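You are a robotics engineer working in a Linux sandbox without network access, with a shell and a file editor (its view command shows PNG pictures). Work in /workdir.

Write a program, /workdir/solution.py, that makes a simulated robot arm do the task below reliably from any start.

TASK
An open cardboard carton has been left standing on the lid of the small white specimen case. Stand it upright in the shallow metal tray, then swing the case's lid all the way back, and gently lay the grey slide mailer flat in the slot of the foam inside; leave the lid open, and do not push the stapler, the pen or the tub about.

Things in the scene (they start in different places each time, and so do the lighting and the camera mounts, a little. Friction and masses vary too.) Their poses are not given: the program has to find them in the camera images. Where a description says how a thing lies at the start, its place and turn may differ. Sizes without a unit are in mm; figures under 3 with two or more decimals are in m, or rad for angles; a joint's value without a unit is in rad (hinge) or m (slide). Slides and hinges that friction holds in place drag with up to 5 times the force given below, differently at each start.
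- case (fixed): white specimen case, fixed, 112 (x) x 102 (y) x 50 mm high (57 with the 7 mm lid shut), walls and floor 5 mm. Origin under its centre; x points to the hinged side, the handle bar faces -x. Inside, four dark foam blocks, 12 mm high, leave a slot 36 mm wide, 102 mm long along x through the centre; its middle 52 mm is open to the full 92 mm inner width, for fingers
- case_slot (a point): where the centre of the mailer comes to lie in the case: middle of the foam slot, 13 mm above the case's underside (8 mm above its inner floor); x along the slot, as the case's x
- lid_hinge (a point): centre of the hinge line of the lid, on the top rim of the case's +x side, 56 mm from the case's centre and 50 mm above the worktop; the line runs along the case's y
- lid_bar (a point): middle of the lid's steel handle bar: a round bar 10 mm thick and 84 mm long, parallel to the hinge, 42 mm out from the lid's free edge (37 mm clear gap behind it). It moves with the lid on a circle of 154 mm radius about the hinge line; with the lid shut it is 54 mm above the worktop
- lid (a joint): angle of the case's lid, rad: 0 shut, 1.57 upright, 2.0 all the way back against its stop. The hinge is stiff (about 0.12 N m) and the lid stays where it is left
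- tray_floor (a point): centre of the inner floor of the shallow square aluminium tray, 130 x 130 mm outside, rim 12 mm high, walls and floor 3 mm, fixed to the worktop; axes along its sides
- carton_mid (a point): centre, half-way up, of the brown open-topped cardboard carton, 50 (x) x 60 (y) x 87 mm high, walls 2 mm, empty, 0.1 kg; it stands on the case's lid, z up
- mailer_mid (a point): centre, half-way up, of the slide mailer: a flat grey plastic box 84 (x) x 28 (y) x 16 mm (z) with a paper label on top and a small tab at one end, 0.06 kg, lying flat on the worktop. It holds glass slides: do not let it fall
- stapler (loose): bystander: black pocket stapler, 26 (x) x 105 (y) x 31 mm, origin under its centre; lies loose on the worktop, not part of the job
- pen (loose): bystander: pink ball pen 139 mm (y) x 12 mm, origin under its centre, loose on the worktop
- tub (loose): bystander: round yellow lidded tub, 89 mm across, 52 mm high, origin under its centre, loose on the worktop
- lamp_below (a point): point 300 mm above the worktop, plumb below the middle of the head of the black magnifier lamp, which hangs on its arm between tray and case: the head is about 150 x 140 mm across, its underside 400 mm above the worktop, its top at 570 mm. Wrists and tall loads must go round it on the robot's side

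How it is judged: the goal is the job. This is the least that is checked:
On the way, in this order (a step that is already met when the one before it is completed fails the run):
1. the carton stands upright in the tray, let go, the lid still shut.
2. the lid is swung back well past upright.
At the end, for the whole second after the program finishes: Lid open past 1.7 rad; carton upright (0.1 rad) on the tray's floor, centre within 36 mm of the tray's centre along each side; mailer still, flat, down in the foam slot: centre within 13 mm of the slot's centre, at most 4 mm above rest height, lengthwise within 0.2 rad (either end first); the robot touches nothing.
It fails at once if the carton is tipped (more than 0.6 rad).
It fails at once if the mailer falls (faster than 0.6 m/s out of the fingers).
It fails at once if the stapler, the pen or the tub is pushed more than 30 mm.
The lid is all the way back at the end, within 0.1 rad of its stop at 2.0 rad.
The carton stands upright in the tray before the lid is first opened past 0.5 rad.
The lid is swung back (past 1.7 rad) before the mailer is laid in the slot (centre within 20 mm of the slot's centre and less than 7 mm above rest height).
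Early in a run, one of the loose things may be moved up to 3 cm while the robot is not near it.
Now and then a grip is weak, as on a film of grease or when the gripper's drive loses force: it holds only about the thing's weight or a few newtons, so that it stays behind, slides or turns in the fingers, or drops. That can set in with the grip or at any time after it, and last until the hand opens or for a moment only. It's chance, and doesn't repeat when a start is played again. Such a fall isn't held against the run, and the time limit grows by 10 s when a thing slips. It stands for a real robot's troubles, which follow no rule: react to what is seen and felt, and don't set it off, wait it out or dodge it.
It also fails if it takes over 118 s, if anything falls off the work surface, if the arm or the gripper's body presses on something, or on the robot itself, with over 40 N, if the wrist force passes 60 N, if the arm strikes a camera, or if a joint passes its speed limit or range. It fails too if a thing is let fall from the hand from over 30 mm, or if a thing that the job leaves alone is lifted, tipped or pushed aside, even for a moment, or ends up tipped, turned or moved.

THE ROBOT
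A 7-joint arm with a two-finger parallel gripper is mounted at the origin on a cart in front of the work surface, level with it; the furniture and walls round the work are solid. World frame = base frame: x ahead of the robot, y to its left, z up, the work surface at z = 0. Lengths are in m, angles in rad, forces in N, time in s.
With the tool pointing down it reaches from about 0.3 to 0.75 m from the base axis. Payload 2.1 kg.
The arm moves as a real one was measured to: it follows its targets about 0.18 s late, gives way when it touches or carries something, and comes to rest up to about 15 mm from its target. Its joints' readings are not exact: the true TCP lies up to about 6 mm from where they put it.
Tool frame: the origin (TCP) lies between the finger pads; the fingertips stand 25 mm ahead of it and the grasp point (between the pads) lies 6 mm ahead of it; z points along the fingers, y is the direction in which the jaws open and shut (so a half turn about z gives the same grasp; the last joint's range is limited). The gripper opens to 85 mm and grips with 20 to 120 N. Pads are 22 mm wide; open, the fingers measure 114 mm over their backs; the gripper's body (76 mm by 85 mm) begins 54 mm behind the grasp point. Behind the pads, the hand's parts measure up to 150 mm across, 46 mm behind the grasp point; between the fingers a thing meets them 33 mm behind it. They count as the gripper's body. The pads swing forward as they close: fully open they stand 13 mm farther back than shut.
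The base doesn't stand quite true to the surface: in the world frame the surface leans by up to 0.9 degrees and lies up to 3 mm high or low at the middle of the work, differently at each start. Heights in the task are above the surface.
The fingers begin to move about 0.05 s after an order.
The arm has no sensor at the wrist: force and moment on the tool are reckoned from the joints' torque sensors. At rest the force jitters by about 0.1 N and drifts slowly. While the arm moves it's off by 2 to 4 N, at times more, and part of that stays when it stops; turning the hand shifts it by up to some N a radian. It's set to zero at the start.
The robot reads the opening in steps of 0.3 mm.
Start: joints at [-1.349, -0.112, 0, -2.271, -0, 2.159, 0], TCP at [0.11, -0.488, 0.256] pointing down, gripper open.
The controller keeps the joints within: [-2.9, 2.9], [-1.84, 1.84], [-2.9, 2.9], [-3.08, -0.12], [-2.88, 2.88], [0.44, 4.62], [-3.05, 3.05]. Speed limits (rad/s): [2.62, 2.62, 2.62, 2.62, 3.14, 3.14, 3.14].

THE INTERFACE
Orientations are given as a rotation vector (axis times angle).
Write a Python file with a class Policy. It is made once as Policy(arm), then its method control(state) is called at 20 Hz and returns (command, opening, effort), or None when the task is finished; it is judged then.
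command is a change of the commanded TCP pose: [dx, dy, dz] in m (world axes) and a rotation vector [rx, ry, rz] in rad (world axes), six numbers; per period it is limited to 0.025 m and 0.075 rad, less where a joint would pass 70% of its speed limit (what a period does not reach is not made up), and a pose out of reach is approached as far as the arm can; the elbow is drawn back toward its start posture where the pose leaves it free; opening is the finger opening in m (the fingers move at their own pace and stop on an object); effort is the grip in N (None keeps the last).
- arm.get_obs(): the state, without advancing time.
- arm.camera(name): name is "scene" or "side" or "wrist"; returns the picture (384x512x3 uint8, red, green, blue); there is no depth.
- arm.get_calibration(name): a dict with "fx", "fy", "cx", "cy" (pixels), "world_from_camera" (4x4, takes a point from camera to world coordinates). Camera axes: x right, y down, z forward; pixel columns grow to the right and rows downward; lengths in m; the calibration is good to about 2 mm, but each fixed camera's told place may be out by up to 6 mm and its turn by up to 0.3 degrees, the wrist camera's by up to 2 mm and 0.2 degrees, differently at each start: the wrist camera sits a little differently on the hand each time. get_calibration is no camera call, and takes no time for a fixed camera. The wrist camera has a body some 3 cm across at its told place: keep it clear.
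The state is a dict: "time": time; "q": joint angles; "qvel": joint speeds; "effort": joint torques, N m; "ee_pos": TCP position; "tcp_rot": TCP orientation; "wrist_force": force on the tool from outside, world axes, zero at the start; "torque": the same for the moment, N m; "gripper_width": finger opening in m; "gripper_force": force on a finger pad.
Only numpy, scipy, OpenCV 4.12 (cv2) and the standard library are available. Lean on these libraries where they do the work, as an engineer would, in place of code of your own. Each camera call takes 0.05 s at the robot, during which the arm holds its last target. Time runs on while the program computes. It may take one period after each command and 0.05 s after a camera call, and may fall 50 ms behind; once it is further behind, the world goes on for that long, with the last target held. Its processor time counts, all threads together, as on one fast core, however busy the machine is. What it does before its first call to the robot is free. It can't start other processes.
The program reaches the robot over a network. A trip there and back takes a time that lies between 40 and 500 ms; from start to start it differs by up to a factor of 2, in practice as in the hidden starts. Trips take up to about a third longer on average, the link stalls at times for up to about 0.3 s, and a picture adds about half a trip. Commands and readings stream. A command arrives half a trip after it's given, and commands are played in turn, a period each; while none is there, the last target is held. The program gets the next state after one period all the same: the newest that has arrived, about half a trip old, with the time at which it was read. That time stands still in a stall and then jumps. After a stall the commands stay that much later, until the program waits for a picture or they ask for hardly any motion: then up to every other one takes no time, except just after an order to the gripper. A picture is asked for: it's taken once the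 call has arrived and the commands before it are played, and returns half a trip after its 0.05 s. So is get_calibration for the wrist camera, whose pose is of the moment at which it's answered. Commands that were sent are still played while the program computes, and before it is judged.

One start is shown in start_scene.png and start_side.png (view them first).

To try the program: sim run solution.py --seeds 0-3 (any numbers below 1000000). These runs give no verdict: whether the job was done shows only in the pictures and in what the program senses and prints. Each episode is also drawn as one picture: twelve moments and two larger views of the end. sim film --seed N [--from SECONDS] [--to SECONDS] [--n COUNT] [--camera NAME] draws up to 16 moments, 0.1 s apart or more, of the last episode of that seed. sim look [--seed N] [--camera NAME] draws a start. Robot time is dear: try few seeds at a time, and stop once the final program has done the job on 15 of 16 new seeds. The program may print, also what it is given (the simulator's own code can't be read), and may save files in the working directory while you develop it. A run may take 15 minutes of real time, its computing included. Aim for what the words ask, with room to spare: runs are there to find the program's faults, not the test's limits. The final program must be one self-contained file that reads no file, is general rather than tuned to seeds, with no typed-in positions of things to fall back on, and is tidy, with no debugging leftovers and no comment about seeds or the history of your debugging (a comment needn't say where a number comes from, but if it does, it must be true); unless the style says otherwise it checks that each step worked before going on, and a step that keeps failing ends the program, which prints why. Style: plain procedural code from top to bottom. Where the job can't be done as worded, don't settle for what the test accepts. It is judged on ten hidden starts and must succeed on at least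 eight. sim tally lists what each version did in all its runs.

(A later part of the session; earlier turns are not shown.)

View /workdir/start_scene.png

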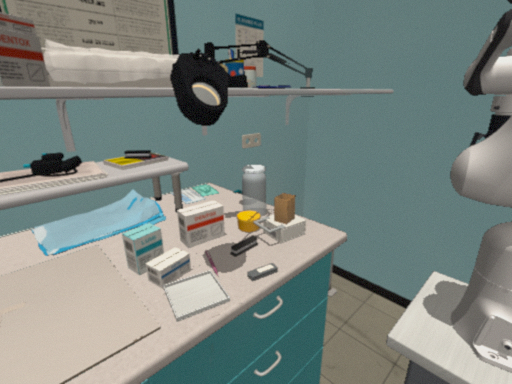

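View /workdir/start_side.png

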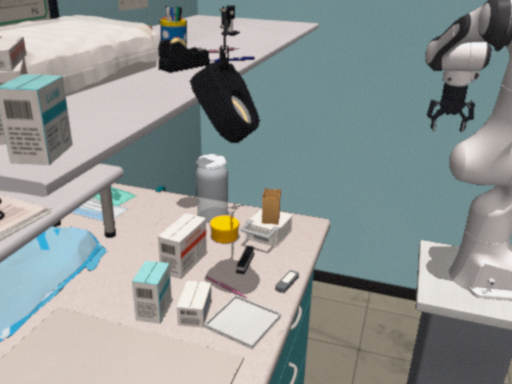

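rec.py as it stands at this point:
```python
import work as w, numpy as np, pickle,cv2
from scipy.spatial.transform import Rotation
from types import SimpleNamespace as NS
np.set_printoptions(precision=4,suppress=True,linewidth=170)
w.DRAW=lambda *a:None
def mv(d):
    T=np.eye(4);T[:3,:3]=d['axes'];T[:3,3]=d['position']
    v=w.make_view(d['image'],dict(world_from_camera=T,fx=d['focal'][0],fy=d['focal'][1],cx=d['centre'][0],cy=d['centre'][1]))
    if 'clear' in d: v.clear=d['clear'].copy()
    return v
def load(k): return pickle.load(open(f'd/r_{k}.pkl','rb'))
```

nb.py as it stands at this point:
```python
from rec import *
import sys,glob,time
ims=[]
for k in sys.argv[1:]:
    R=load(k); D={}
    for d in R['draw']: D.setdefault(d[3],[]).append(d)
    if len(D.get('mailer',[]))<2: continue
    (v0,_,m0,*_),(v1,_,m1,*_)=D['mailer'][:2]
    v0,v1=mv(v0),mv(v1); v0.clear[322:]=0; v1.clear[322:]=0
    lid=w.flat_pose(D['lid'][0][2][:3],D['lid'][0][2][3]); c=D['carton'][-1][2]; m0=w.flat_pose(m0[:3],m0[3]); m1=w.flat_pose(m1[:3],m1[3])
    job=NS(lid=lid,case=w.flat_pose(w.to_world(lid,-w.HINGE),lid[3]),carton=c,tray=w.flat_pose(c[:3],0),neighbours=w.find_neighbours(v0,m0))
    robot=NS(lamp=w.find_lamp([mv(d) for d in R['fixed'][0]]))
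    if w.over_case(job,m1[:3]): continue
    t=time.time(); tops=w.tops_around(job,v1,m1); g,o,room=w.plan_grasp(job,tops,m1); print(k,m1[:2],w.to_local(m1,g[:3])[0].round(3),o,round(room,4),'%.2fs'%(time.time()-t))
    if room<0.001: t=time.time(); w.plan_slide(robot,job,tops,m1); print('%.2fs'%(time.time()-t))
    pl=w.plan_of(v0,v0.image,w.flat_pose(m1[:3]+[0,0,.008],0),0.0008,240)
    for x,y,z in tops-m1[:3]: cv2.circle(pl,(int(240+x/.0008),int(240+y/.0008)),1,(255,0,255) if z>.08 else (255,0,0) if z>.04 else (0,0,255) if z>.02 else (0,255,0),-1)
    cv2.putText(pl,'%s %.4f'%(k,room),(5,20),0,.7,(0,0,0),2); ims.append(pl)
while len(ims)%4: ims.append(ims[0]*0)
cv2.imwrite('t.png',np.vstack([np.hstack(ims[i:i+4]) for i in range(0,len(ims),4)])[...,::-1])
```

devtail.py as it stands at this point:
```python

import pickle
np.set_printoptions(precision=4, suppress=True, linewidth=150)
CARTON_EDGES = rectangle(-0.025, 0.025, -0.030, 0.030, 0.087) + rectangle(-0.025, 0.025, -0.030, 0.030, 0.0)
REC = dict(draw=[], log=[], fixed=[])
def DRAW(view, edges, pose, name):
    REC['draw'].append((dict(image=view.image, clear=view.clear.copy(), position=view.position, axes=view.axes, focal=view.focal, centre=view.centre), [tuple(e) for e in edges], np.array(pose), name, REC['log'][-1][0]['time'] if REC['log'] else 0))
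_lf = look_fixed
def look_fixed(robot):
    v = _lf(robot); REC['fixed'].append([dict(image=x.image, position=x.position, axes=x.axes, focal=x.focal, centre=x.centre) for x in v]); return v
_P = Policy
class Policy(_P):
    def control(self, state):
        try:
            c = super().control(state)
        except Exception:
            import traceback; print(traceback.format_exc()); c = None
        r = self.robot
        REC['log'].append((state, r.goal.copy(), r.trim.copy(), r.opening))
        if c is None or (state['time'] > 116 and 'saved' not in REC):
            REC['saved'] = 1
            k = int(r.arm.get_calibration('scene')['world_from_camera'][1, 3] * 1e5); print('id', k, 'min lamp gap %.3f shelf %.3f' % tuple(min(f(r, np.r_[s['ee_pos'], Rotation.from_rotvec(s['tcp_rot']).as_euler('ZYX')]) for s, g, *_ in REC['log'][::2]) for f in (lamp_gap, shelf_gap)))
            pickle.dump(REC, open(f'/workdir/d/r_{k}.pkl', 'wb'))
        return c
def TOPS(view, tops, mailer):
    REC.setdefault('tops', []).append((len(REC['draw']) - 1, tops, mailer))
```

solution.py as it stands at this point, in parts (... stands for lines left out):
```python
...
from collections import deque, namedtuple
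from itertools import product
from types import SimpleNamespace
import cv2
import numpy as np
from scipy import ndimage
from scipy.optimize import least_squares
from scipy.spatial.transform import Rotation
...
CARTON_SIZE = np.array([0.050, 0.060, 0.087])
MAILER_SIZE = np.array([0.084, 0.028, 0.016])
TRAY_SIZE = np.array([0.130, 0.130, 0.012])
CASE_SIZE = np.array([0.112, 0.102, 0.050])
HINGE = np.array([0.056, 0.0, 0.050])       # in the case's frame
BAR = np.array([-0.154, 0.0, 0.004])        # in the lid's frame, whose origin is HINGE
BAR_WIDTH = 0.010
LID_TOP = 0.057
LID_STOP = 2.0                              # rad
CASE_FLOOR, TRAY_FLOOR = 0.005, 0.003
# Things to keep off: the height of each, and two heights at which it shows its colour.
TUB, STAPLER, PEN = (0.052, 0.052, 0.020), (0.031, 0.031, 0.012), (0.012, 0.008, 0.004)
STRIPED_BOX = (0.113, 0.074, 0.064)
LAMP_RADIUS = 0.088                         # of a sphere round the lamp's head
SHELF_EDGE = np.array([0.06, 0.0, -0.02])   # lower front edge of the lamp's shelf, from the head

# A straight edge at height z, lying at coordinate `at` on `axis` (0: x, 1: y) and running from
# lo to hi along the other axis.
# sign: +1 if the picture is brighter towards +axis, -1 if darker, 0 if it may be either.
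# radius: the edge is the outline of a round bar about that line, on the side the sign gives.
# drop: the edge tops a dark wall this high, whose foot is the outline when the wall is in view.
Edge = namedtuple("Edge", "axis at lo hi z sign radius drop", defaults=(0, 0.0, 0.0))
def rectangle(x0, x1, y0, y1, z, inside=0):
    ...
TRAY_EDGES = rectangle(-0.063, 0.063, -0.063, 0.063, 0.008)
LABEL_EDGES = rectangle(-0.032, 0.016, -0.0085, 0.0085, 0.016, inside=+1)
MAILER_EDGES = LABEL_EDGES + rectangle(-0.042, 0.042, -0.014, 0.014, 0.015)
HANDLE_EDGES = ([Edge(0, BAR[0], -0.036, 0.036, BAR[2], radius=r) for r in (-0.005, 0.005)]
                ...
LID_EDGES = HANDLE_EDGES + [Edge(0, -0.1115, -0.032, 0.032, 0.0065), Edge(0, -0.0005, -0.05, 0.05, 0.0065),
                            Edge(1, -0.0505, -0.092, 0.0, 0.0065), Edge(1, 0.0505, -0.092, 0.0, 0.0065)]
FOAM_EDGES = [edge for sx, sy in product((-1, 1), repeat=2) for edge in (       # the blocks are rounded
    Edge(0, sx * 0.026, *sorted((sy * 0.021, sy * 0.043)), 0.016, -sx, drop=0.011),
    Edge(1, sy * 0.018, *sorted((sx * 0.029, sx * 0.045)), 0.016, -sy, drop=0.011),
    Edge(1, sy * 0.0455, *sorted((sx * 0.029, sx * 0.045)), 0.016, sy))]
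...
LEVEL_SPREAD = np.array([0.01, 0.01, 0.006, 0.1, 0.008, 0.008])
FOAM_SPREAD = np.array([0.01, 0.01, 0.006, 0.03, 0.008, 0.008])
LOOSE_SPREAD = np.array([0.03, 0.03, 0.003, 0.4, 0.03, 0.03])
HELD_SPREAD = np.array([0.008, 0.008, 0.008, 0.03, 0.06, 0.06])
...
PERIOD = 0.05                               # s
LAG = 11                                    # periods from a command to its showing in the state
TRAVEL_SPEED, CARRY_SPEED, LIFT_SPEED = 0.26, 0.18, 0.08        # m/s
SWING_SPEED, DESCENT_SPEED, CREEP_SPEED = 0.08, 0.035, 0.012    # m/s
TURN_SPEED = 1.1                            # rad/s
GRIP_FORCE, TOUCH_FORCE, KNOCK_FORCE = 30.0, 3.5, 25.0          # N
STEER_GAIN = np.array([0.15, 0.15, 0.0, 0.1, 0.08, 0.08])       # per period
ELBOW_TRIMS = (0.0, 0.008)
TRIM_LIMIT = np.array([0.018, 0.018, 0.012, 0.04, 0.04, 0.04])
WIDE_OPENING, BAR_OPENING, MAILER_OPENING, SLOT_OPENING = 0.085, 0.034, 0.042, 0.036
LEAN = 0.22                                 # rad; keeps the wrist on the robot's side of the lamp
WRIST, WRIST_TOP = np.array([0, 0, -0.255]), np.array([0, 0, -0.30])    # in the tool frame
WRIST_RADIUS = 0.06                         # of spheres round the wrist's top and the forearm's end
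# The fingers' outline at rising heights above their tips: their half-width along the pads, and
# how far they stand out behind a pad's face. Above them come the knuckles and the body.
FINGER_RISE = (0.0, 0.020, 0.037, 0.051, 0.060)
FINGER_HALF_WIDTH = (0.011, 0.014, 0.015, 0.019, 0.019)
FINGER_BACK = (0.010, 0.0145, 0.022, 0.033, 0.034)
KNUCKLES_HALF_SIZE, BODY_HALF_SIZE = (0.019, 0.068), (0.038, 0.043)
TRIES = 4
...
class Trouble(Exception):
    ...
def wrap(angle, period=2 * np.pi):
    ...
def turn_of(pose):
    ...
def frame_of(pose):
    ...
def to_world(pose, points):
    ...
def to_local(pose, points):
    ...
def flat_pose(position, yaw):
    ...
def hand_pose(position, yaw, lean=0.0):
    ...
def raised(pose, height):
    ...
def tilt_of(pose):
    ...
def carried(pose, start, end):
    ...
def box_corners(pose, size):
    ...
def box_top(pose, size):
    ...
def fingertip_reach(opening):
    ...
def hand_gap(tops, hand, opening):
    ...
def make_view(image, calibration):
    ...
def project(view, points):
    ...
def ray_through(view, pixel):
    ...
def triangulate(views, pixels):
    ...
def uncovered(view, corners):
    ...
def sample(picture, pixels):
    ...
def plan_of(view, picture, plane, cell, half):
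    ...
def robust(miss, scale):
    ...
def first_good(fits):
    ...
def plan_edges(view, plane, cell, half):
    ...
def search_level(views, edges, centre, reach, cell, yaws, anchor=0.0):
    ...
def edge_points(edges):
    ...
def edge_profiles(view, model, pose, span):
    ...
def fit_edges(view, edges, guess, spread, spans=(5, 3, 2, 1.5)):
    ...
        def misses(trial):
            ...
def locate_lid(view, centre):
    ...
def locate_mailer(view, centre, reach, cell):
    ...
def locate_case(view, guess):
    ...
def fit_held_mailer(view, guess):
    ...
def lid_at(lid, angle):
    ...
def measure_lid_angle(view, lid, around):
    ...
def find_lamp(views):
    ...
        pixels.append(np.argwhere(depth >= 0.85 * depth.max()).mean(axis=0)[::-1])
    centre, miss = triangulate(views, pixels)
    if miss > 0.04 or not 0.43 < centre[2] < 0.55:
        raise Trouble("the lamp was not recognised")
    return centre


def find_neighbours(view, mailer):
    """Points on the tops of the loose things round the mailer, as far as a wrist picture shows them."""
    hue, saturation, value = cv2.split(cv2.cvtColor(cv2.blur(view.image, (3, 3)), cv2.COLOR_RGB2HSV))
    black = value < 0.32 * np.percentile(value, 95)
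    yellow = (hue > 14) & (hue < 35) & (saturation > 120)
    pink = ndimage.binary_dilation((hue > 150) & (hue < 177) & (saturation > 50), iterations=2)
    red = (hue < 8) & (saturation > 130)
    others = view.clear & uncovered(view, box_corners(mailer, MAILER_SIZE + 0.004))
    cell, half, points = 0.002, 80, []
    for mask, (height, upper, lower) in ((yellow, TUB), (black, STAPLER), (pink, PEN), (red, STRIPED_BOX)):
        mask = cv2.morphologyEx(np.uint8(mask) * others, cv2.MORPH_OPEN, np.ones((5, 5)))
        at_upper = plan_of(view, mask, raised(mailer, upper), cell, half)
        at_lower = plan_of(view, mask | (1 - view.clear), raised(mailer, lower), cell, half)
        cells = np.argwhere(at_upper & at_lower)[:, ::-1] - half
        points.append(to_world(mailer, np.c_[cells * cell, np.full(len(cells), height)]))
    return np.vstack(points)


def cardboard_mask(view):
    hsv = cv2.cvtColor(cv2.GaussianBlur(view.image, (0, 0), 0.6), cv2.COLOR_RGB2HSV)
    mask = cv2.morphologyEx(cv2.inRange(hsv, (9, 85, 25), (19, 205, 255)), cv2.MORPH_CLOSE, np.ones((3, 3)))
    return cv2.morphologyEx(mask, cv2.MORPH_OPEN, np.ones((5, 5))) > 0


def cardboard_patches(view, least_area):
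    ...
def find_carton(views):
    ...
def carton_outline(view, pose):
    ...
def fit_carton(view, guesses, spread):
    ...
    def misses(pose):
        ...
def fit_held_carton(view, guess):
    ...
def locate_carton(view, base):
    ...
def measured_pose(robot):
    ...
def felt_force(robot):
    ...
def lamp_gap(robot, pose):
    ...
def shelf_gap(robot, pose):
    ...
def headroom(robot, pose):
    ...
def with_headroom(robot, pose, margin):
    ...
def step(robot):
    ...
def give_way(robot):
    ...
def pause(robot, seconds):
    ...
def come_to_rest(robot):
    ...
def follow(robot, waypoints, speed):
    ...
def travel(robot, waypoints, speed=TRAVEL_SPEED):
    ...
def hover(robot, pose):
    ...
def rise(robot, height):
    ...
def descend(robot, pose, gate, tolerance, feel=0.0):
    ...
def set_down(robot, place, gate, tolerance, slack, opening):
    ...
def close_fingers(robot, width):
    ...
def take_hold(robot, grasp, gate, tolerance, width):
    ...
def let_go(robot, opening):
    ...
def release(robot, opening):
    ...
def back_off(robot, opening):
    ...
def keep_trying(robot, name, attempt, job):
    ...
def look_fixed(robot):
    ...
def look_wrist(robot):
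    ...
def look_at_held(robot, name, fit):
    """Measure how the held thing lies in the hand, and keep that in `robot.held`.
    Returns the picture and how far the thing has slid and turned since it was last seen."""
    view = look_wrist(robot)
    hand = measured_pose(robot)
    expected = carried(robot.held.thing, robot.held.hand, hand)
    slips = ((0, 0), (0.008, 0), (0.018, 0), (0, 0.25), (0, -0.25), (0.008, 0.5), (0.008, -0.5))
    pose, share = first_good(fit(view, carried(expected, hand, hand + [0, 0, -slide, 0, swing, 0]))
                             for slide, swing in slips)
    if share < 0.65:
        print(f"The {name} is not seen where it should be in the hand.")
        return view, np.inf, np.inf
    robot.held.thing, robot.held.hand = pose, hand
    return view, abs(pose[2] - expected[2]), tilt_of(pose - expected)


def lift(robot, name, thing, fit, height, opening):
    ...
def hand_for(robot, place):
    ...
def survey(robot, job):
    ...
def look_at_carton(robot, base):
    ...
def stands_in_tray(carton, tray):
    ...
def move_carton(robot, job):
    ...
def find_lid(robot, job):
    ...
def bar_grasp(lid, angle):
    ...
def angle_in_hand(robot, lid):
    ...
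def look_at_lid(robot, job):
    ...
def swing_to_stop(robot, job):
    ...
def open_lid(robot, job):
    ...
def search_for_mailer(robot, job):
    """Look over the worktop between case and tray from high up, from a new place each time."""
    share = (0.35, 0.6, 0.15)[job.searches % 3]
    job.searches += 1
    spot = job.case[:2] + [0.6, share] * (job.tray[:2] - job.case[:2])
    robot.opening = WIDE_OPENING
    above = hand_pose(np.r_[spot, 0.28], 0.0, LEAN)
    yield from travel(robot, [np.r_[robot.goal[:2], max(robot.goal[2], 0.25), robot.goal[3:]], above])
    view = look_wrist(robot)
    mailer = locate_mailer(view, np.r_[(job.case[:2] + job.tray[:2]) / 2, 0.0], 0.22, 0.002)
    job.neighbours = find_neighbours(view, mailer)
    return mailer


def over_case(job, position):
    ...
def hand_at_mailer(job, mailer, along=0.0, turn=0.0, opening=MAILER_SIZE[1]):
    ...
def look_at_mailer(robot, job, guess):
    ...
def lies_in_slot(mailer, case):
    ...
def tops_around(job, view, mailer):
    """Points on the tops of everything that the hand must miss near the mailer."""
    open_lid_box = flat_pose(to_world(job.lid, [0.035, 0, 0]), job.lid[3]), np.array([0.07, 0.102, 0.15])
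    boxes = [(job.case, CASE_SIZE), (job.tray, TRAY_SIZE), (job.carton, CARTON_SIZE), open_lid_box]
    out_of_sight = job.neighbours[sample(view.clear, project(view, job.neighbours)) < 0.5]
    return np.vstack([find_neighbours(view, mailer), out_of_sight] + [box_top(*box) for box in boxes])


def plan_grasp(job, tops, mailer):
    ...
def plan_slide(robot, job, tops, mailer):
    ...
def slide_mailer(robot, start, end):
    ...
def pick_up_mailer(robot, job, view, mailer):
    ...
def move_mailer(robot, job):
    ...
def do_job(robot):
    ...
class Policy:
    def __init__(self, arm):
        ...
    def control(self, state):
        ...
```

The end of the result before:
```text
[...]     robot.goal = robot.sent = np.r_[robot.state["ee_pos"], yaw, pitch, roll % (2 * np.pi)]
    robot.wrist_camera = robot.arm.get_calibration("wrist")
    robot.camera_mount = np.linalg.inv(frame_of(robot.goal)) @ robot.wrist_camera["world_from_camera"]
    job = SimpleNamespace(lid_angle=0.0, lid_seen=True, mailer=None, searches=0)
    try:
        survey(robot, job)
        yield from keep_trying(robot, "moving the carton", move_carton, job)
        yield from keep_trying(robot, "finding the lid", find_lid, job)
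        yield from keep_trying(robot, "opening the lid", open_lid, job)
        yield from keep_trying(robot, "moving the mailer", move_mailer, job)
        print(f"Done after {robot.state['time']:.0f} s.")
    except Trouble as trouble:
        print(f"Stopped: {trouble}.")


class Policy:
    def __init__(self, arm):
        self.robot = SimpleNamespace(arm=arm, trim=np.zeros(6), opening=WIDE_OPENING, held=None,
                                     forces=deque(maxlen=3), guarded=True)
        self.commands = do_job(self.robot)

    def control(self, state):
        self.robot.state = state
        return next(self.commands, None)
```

```bash
cd /workdir && python3 - <<'E'
s=open('work.py').read()
def rep(a,b,n=1):
    global s
    assert s.count(a)==n,(a,s.count(a))
    s=s.replace(a,b)
a=s.index("def find_neighbours"); b=s.index("def cardboard_mask")
s=s[:a]+'''def neighbour_masks(view):
    """Where a picture has the colours of the NEIGHBOURS, in their order."""
    hue, saturation, value = cv2.split(cv2.cvtColor(cv2.blur(view.image, (3, 3)), cv2.COLOR_RGB2HSV))
    yellow = (hue > 14) & (hue < 35) & (saturation > 120)
    black = value < 0.32 * np.percentile(value, 95)
    pink = ndimage.binary_dilation((hue > 150) & (hue < 177) & (saturation > 50), iterations=2)
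    red = (hue < 8) & (saturation > 130)
    return [cv2.morphologyEx(np.uint8(mask) & view.clear, cv2.MORPH_OPEN, np.ones((5, 5)))
            for mask in (yellow, black, pink, red)]


def find_neighbours(near, far, mailer):
    """Points on the tops of the loose things round the mailer: the places where one of the two
    wrist pictures shows a thing's colour and neither rules it out."""
    cell, half, points = 0.002, 80, []
    others = uncovered(near, box_corners(mailer, MAILER_SIZE + 0.004))
    for (height, *levels), in_near, in_far in zip(NEIGHBOURS, neighbour_masks(near), neighbour_masks(far)):
        shown, ruled_out = 0, 0
        for view, mask, slack in ((near, in_near & others, 1), (far, in_far, 11)):
            shown |= plan_of(view, mask, raised(mailer, levels[0]), cell, half)
            for level in levels:
                free = plan_of(view, view.clear - mask, raised(mailer, level), cell, half)
                ruled_out |= cv2.erode(free, np.ones((slack, slack)))
        cells = np.argwhere(shown > ruled_out)[:, ::-1] - half
        points.append(to_world(mailer, np.c_[cells * cell, np.full(len(cells), height)]))
    return np.vstack(points)


'''+s[b:]
rep("""# Things to keep off: the height of each, and two heights at which it shows its colour.
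TUB, STAPLER, PEN = (0.052, 0.052, 0.020), (0.031, 0.031, 0.012), (0.012, 0.008, 0.004)
STRIPED_BOX = (0.113, 0.074, 0.064)
""","""# Things to keep off: the height of each, and two heights at which it shows its colour.
NEIGHBOURS = ((0.052, 0.052, 0.020),        # tub
              (0.031, 0.031, 0.012),        # stapler
              (0.012, 0.008, 0.004),        # pen
              (0.113, 0.074, 0.064))        # box with a red stripe
""")
rep("""    view = look_wrist(robot)
    mailer = locate_mailer(view, np.r_[(job.case[:2] + job.tray[:2]) / 2, 0.0], 0.22, 0.002)
    job.neighbours = find_neighbours(view, mailer)
    return mailer
""","""    job.overview = look_wrist(robot)
    return locate_mailer(job.overview, np.r_[(job.case[:2] + job.tray[:2]) / 2, 0.0], 0.22, 0.002)
""")
rep("""    out_of_sight = job.neighbours[sample(view.clear, project(view, job.neighbours)) < 0.5]
    return np.vstack([find_neighbours(view, mailer), out_of_sight] + [box_top(*box) for box in boxes])
""","""    return np.vstack([find_neighbours(view, job.overview, mailer)] + [box_top(*box) for box in boxes])
""")
rep("""            print("  room %.4f %.3f" % (room, opening))  #DBG
    job.mailer = mailer
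""","""            print("  room %.4f %.3f" % (room, opening))  #DBG
        if room < -0.005:
            raise Trouble("there is no room for the fingers beside the mailer")
    job.mailer = mailer
""")
rep("ELBOW_TRIMS = (0.0, 0.008)\n","ELBOW_TRIMS = (0.0, 0.008)                  # outward offsets between which the elbow sticks\n")
open('work.py','w').write(s)
t=open('nb.py').read().replace("neighbours=w.find_neighbours(v0,m0)","overview=v0"); open('nb.py','w').write(t)
E
python3 nb.py 65800 67010 66617 66990 66733 64790 66812 66852 65146 66155
```

View /workdir/t.png

```text
65800 [0.6724 0.1402] -0.008 0.036 0.0018 0.04s
67010 [0.6296 0.0408] 0.0 0.036 -0.0168 0.03s
  slide (array([ 0.6234, -0.0249,  0.0302, -0.0946, -0.    ,  3.1416]), array([ 0.6312,  0.0577,  0.0302, -0.0946, -0.    ,  3.1416])) 0.009996954376681591
0.10s
66617 [0.6421 0.1547] -0.008 0.036 0.0052 0.03s
66990 [0.6087 0.1575] 0.0 0.042 0.0516 0.07s
66733 [0.5194 0.1641] 0.0 0.042 0.0296 0.07s
64790 [0.6136 0.1285] 0.0 0.042 0.0287 0.04s
66812 [0.5038 0.2028] 0.0 0.042 0.0576 0.09s
66852 [0.5143 0.1025] 0.0 0.042 0.042 0.06s
65146 [0.4897 0.2198] 0.0 0.042 0.0296 0.06s
66155 [0.5078 0.2185] 0.0 0.042 0.0479 0.07s
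```

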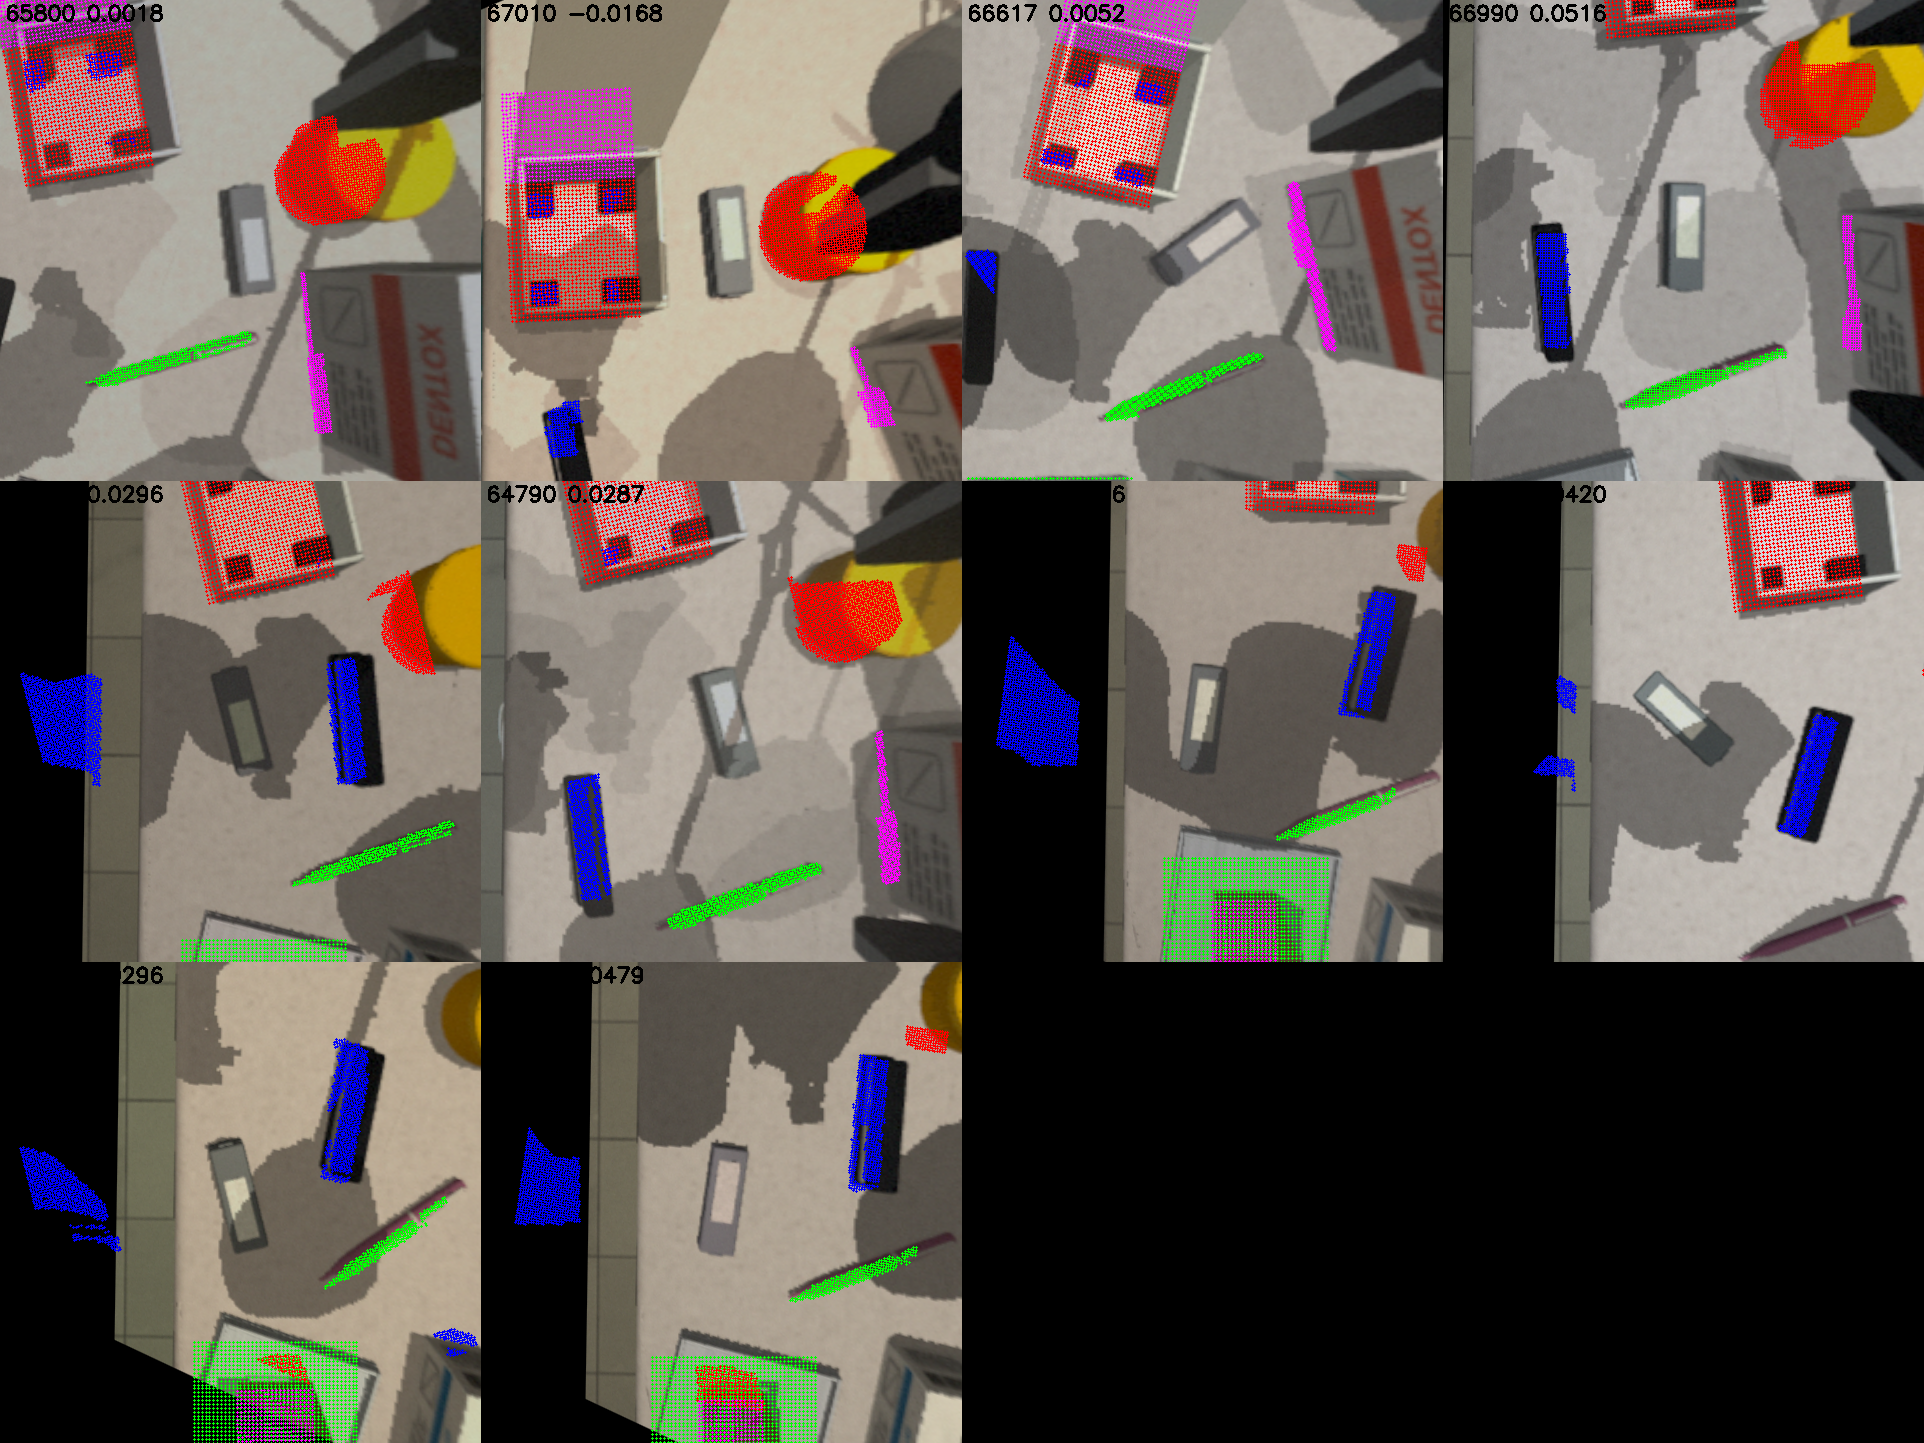

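```bash
cd /workdir && grep -v '#DBG' work.py > solution.py && awk 'length>120{print FNR": "length}' solution.py; sim run solution.py --seeds 100-103; sim tally | tail -2
```

```text
seed 100: ran (68.04 s, 1.1 s of it while the program computed)
  peaks (forces smoothed over 0.04 s; joint_speed as a share of its limit): {'wrist_N': 10.61, 'joint_speed': 0.37}
  printed:
    Done after 66 s.
seed 101: ran (67.25 s, 1.23 s of it while the program computed)
  peaks (forces smoothed over 0.04 s; joint_speed as a share of its limit): {'wrist_N': 15.43, 'joint_speed': 0.26}
  printed:
    Done after 66 s.
seed 102: ran (66.13 s, 0.85 s of it while the program computed)
  peaks (forces smoothed over 0.04 s; joint_speed as a share of its limit): {'wrist_N': 13.67, 'joint_speed': 0.25}
  printed:
    Done after 65 s.
seed 103: ran (67.68 s, 2.12 s of it while the program computed)
  peaks (forces smoothed over 0.04 s; joint_speed as a share of its limit): {'wrist_N': 9.59, 'joint_speed': 0.29}
  printed:
    The carton is not seen where it should be in the hand.
    26 s, moving the carton, try 1: the carton does not stand on the tray's floor
    The carton is not seen where it should be in the hand.
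    40 s, moving the carton, try 2: the carton shifted in the fingers
    62 s, moving the carton, try 3: the carton does not stand on the tray's floor
    66 s, moving the carton, try 4: the carton is not seen standing upright
    Stopped: moving the carton failed 4 times.
seed 100 drawn, picture: /workdir/pics/film_71_100.png
seed 101 drawn, picture: /workdir/pics/film_71_101.png
seed 102 drawn, picture: /workdir/pics/film_71_102.png
seed 103 drawn, picture: /workdir/pics/film_71_103.png
4 run
version 12, dev.py: 4 runs, on seeds 13,15,17-18; peak wrist force 14 N, highest fall 0 mm, largest shift of a thing to be left alone 0 mm
version 13, solution.py as it stands: 4 runs, on seeds 100-103; peak wrist force 15 N, highest fall 0 mm, largest shift of a thing to be left alone 0 mm
```

View /workdir/pics/film_71_103.png

```bash
cd /workdir && sim film --seed 103 --from 11 --to 41 --n 16 --camera wrist
```

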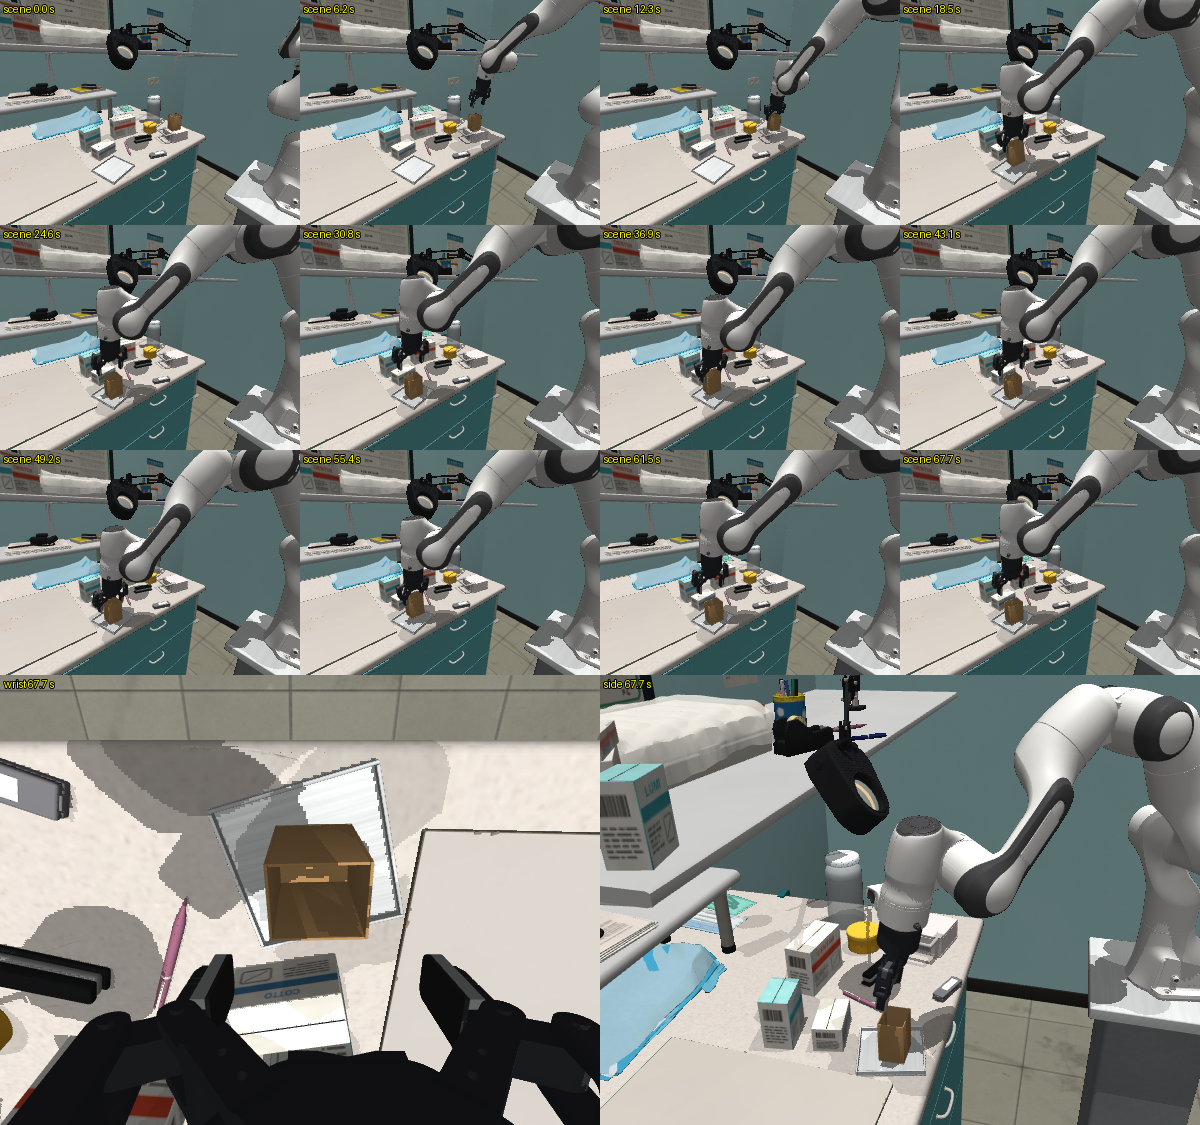

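```text
picture: /workdir/pics/part_1_103.png
```

```bash
cd /workdir && (cat work.py; sed "s/state\['time'\] > 116 and 'saved' not in REC/state['time'] > 36/; s/^        return c$/        return None if 'saved' in REC else c/" devtail.py) > dev.py; sim run dev.py --seeds 103
```

```text
seed 103: ran (37.7 s, 0.99 s of it while the program computed)
  peaks (forces smoothed over 0.04 s; joint_speed as a share of its limit): {'wrist_N': 9.46, 'joint_speed': 0.28}
  printed:
      survey [0.633  0.2634 0.4885] [ 0.5515 -0.0241  0.057 ] [0.5226 0.4071 0.     0.27   0.     0.    ] 0.89
      carton [ 0.5699 -0.0142  0.0518 -0.233  -0.1367  0.018 ] 0.96
      descend 9.7 [ -4.1  -0.1 -22.3   1.1  -6.1  -3. ] [  6.7  -1.    0.   -8.7 -10.2  -5.6] waited 0.00
      at grasp [-6.1  0.1 -1.8  1.4 -3.6 -0.4]
      grip 11.5 0.0596 32
      held [-0.0085  0.0039  0.0031 -0.0418  0.0825 -0.0102] 0.83
      held [ 0.0022 -0.0016  0.0008 -0.029  -0.0371 -0.0121] 0.72
      touch 21.7 [-4.  -3.5 -0.7 -0.4  3.1 -1.6] [-0.3  1.9  0.  15.9 -1.  12.2] waited 0.00
      carton [ 0.5327  0.4116 -0.0089  0.0318 -0.0344  0.0011] 0.60
      lid [ 0.5403 -0.0751  0.0465  4.5253  0.0162  0.0135] 0.88 0.96
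      descend 32.6 [ -0.9  -0.3 -24.4  -1.2  -9.1   1.3] [ 8.8 -0.   0.  -8.8 -9.8 -2.7] waited 0.00
      at grasp [-0.6  0.5 -1.6  0.7 -3.1  4.2]
      grip 34.3 0.0089 31
    id 66963 min lamp gap 0.023 shelf 0.135
seed 103 drawn, picture: /workdir/pics/film_72_103.png
1 run
```

```bash
cd /workdir && cat > cm.py <<'E'
from rec import *
import sys
ims=[]
for k in sys.argv[1:]:
  for d,E,p,n,t in load(k)['draw']:
    if len(E)==8 and abs(E[0][4]-0.087)<1e-6:
        v=mv(d); m=w.cardboard_mask(v); im=v.image.copy()
        hsv=cv2.cvtColor(cv2.GaussianBlur(v.image,(0,0),.6),cv2.COLOR_RGB2HSV)
        cv2.drawContours(im,cv2.findContours(np.uint8(m),cv2.RETR_LIST,cv2.CHAIN_APPROX_NONE)[0],-1,(0,255,0))
        for q in w.carton_outline(v,p): cv2.circle(im,tuple(np.int32(q.round()).tolist()),1,(255,0,0),-1)
        ims.append(np.vstack([im,cv2.applyColorMap(hsv[...,1],cv2.COLORMAP_JET)[...,::-1],cv2.applyColorMap(np.uint8(np.minimum(hsv[...,0],30)*8),cv2.COLORMAP_JET)[...,::-1]]))
cv2.imwrite('t.png',np.hstack(ims)[...,::-1])
E
python3 cm.py 66963
python3 - <<'E'
import os,sys; os.chdir('/workdir'); sys.path.insert(0,'.')
from rec import *
import glob
for f in sorted(glob.glob('d/r_*.pkl')):
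    R=pickle.load(open(f,'rb')); I=[];O=[]
    for d,E,p,n,t in R['draw']:
        if len(E)==8 and abs(E[0][4]-0.087)<1e-6:
            v=mv(d); hsv=cv2.cvtColor(cv2.GaussianBlur(v.image,(0,0),.6),cv2.COLOR_RGB2HSV)
            ins=1-w.uncovered(v,w.box_corners(p,w.CARTON_SIZE))
            I.append(hsv[(cv2.erode(ins,np.ones((15,15)))&v.clear)>0]); o=hsv[((cv2.dilate(ins,np.ones((61,61)))-cv2.dilate(ins,np.ones((13,13))))&v.clear)>0]; O.append(o[(o[:,0]>6)&(o[:,0]<23)])
    I=np.vstack(I);O=np.vstack(O)
    print(f[4:9],'in H',np.percentile(I[:,0],[1,50,99]),'S',np.percentile(I[:,1],[1,10,50,90,99]).round(),'V',np.percentile(I[:,2],[1,50]),'out S',np.percentile(O[:,1],[50,90,99]).round())
E
```

View /workdir/t.png

```text
64493 in H [15. 17. 18.] S [135. 139. 144. 149. 155.] V [59. 85.] out S [ 28.  31. 252.]
64622 in H [16. 17. 18.] S [129. 132. 136. 141. 146.] V [72. 88.] out S [ 19.  21. 244.]
64790 in H [15. 16. 18.] S [103. 112. 132. 141. 147.] V [70. 88.] out S [ 25.  29. 166.]
65121 in H [15. 16. 18.] S [134. 137. 142. 149. 156.] V [60. 79.] out S [ 24.  27. 252.]
65146 in H [16. 16. 17.] S [148. 151. 155. 160. 165.] V [ 73. 109.] out S [50. 54. 56.]
65800 in H [14. 16. 18.] S [ 92. 109. 132. 147. 155.] V [56. 70.] out S [ 22.  28. 208.]
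65943 in H [16. 17. 18.] S [130. 134. 137. 142. 146.] V [77. 99.] out S [25. 28. 46.]
66155 in H [15. 17. 18.] S [139. 142. 147. 152. 158.] V [69. 91.] out S [ 39.  43. 253.]
66617 in H [16. 17. 18.] S [115. 122. 130. 136. 139.] V [81. 98.] out S [20. 22. 33.]
66733 in H [15. 16. 18.] S [143. 147. 151. 157. 164.] V [62. 86.] out S [ 37.  41. 255.]
66812 in H [15. 16. 17.] S [107. 120. 136. 144. 150.] V [71. 87.] out S [ 33.  37. 233.]
66852 in H [16. 17. 18.] S [129. 132. 137. 142. 147.] V [65. 83.] out S [ 15.  18. 252.]
66860 in H [16. 17. 18.] S [144. 147. 151. 155. 160.] V [ 76. 101.] out S [ 40.  44. 253.]
66881 in H [15. 16. 17.] S [125. 135. 146. 154. 158.] V [ 81. 100.] out S [ 46.  49. 220.]
66963 in H [15. 17. 19.] S [ 83.  97. 124. 136. 141.] V [68. 84.] out S [ 13.  17. 173.]
66990 in H [16. 17. 18.] S [126. 129. 133. 138. 143.] V [73. 99.] out S [ 11.  16. 253.]
67010 in H [15. 16. 17.] S [150. 154. 158. 163. 169.] V [66. 98.] out S [ 53.  56. 253.]
67181 in H [15. 17. 18.] S [141. 145. 150. 156. 163.] V [59. 80.] out S [ 38.  43. 252.]
67350 in H [15. 16. 18.] S [117. 126. 137. 145. 149.] V [65. 90.] out S [22. 28. 47.]
67609 in H [15. 16. 17.] S [136. 138. 142. 146. 150.] V [ 73. 105.] out S [26. 29. 45.]
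67666 in H [16. 17. 18.] S [136. 139. 143. 149. 156.] V [55. 87.] out S [20. 22. 40.]
68465 in H [15. 16. 18.] S [ 96. 108. 129. 142. 147.] V [73. 88.] out S [ 25.  29. 207.]
```

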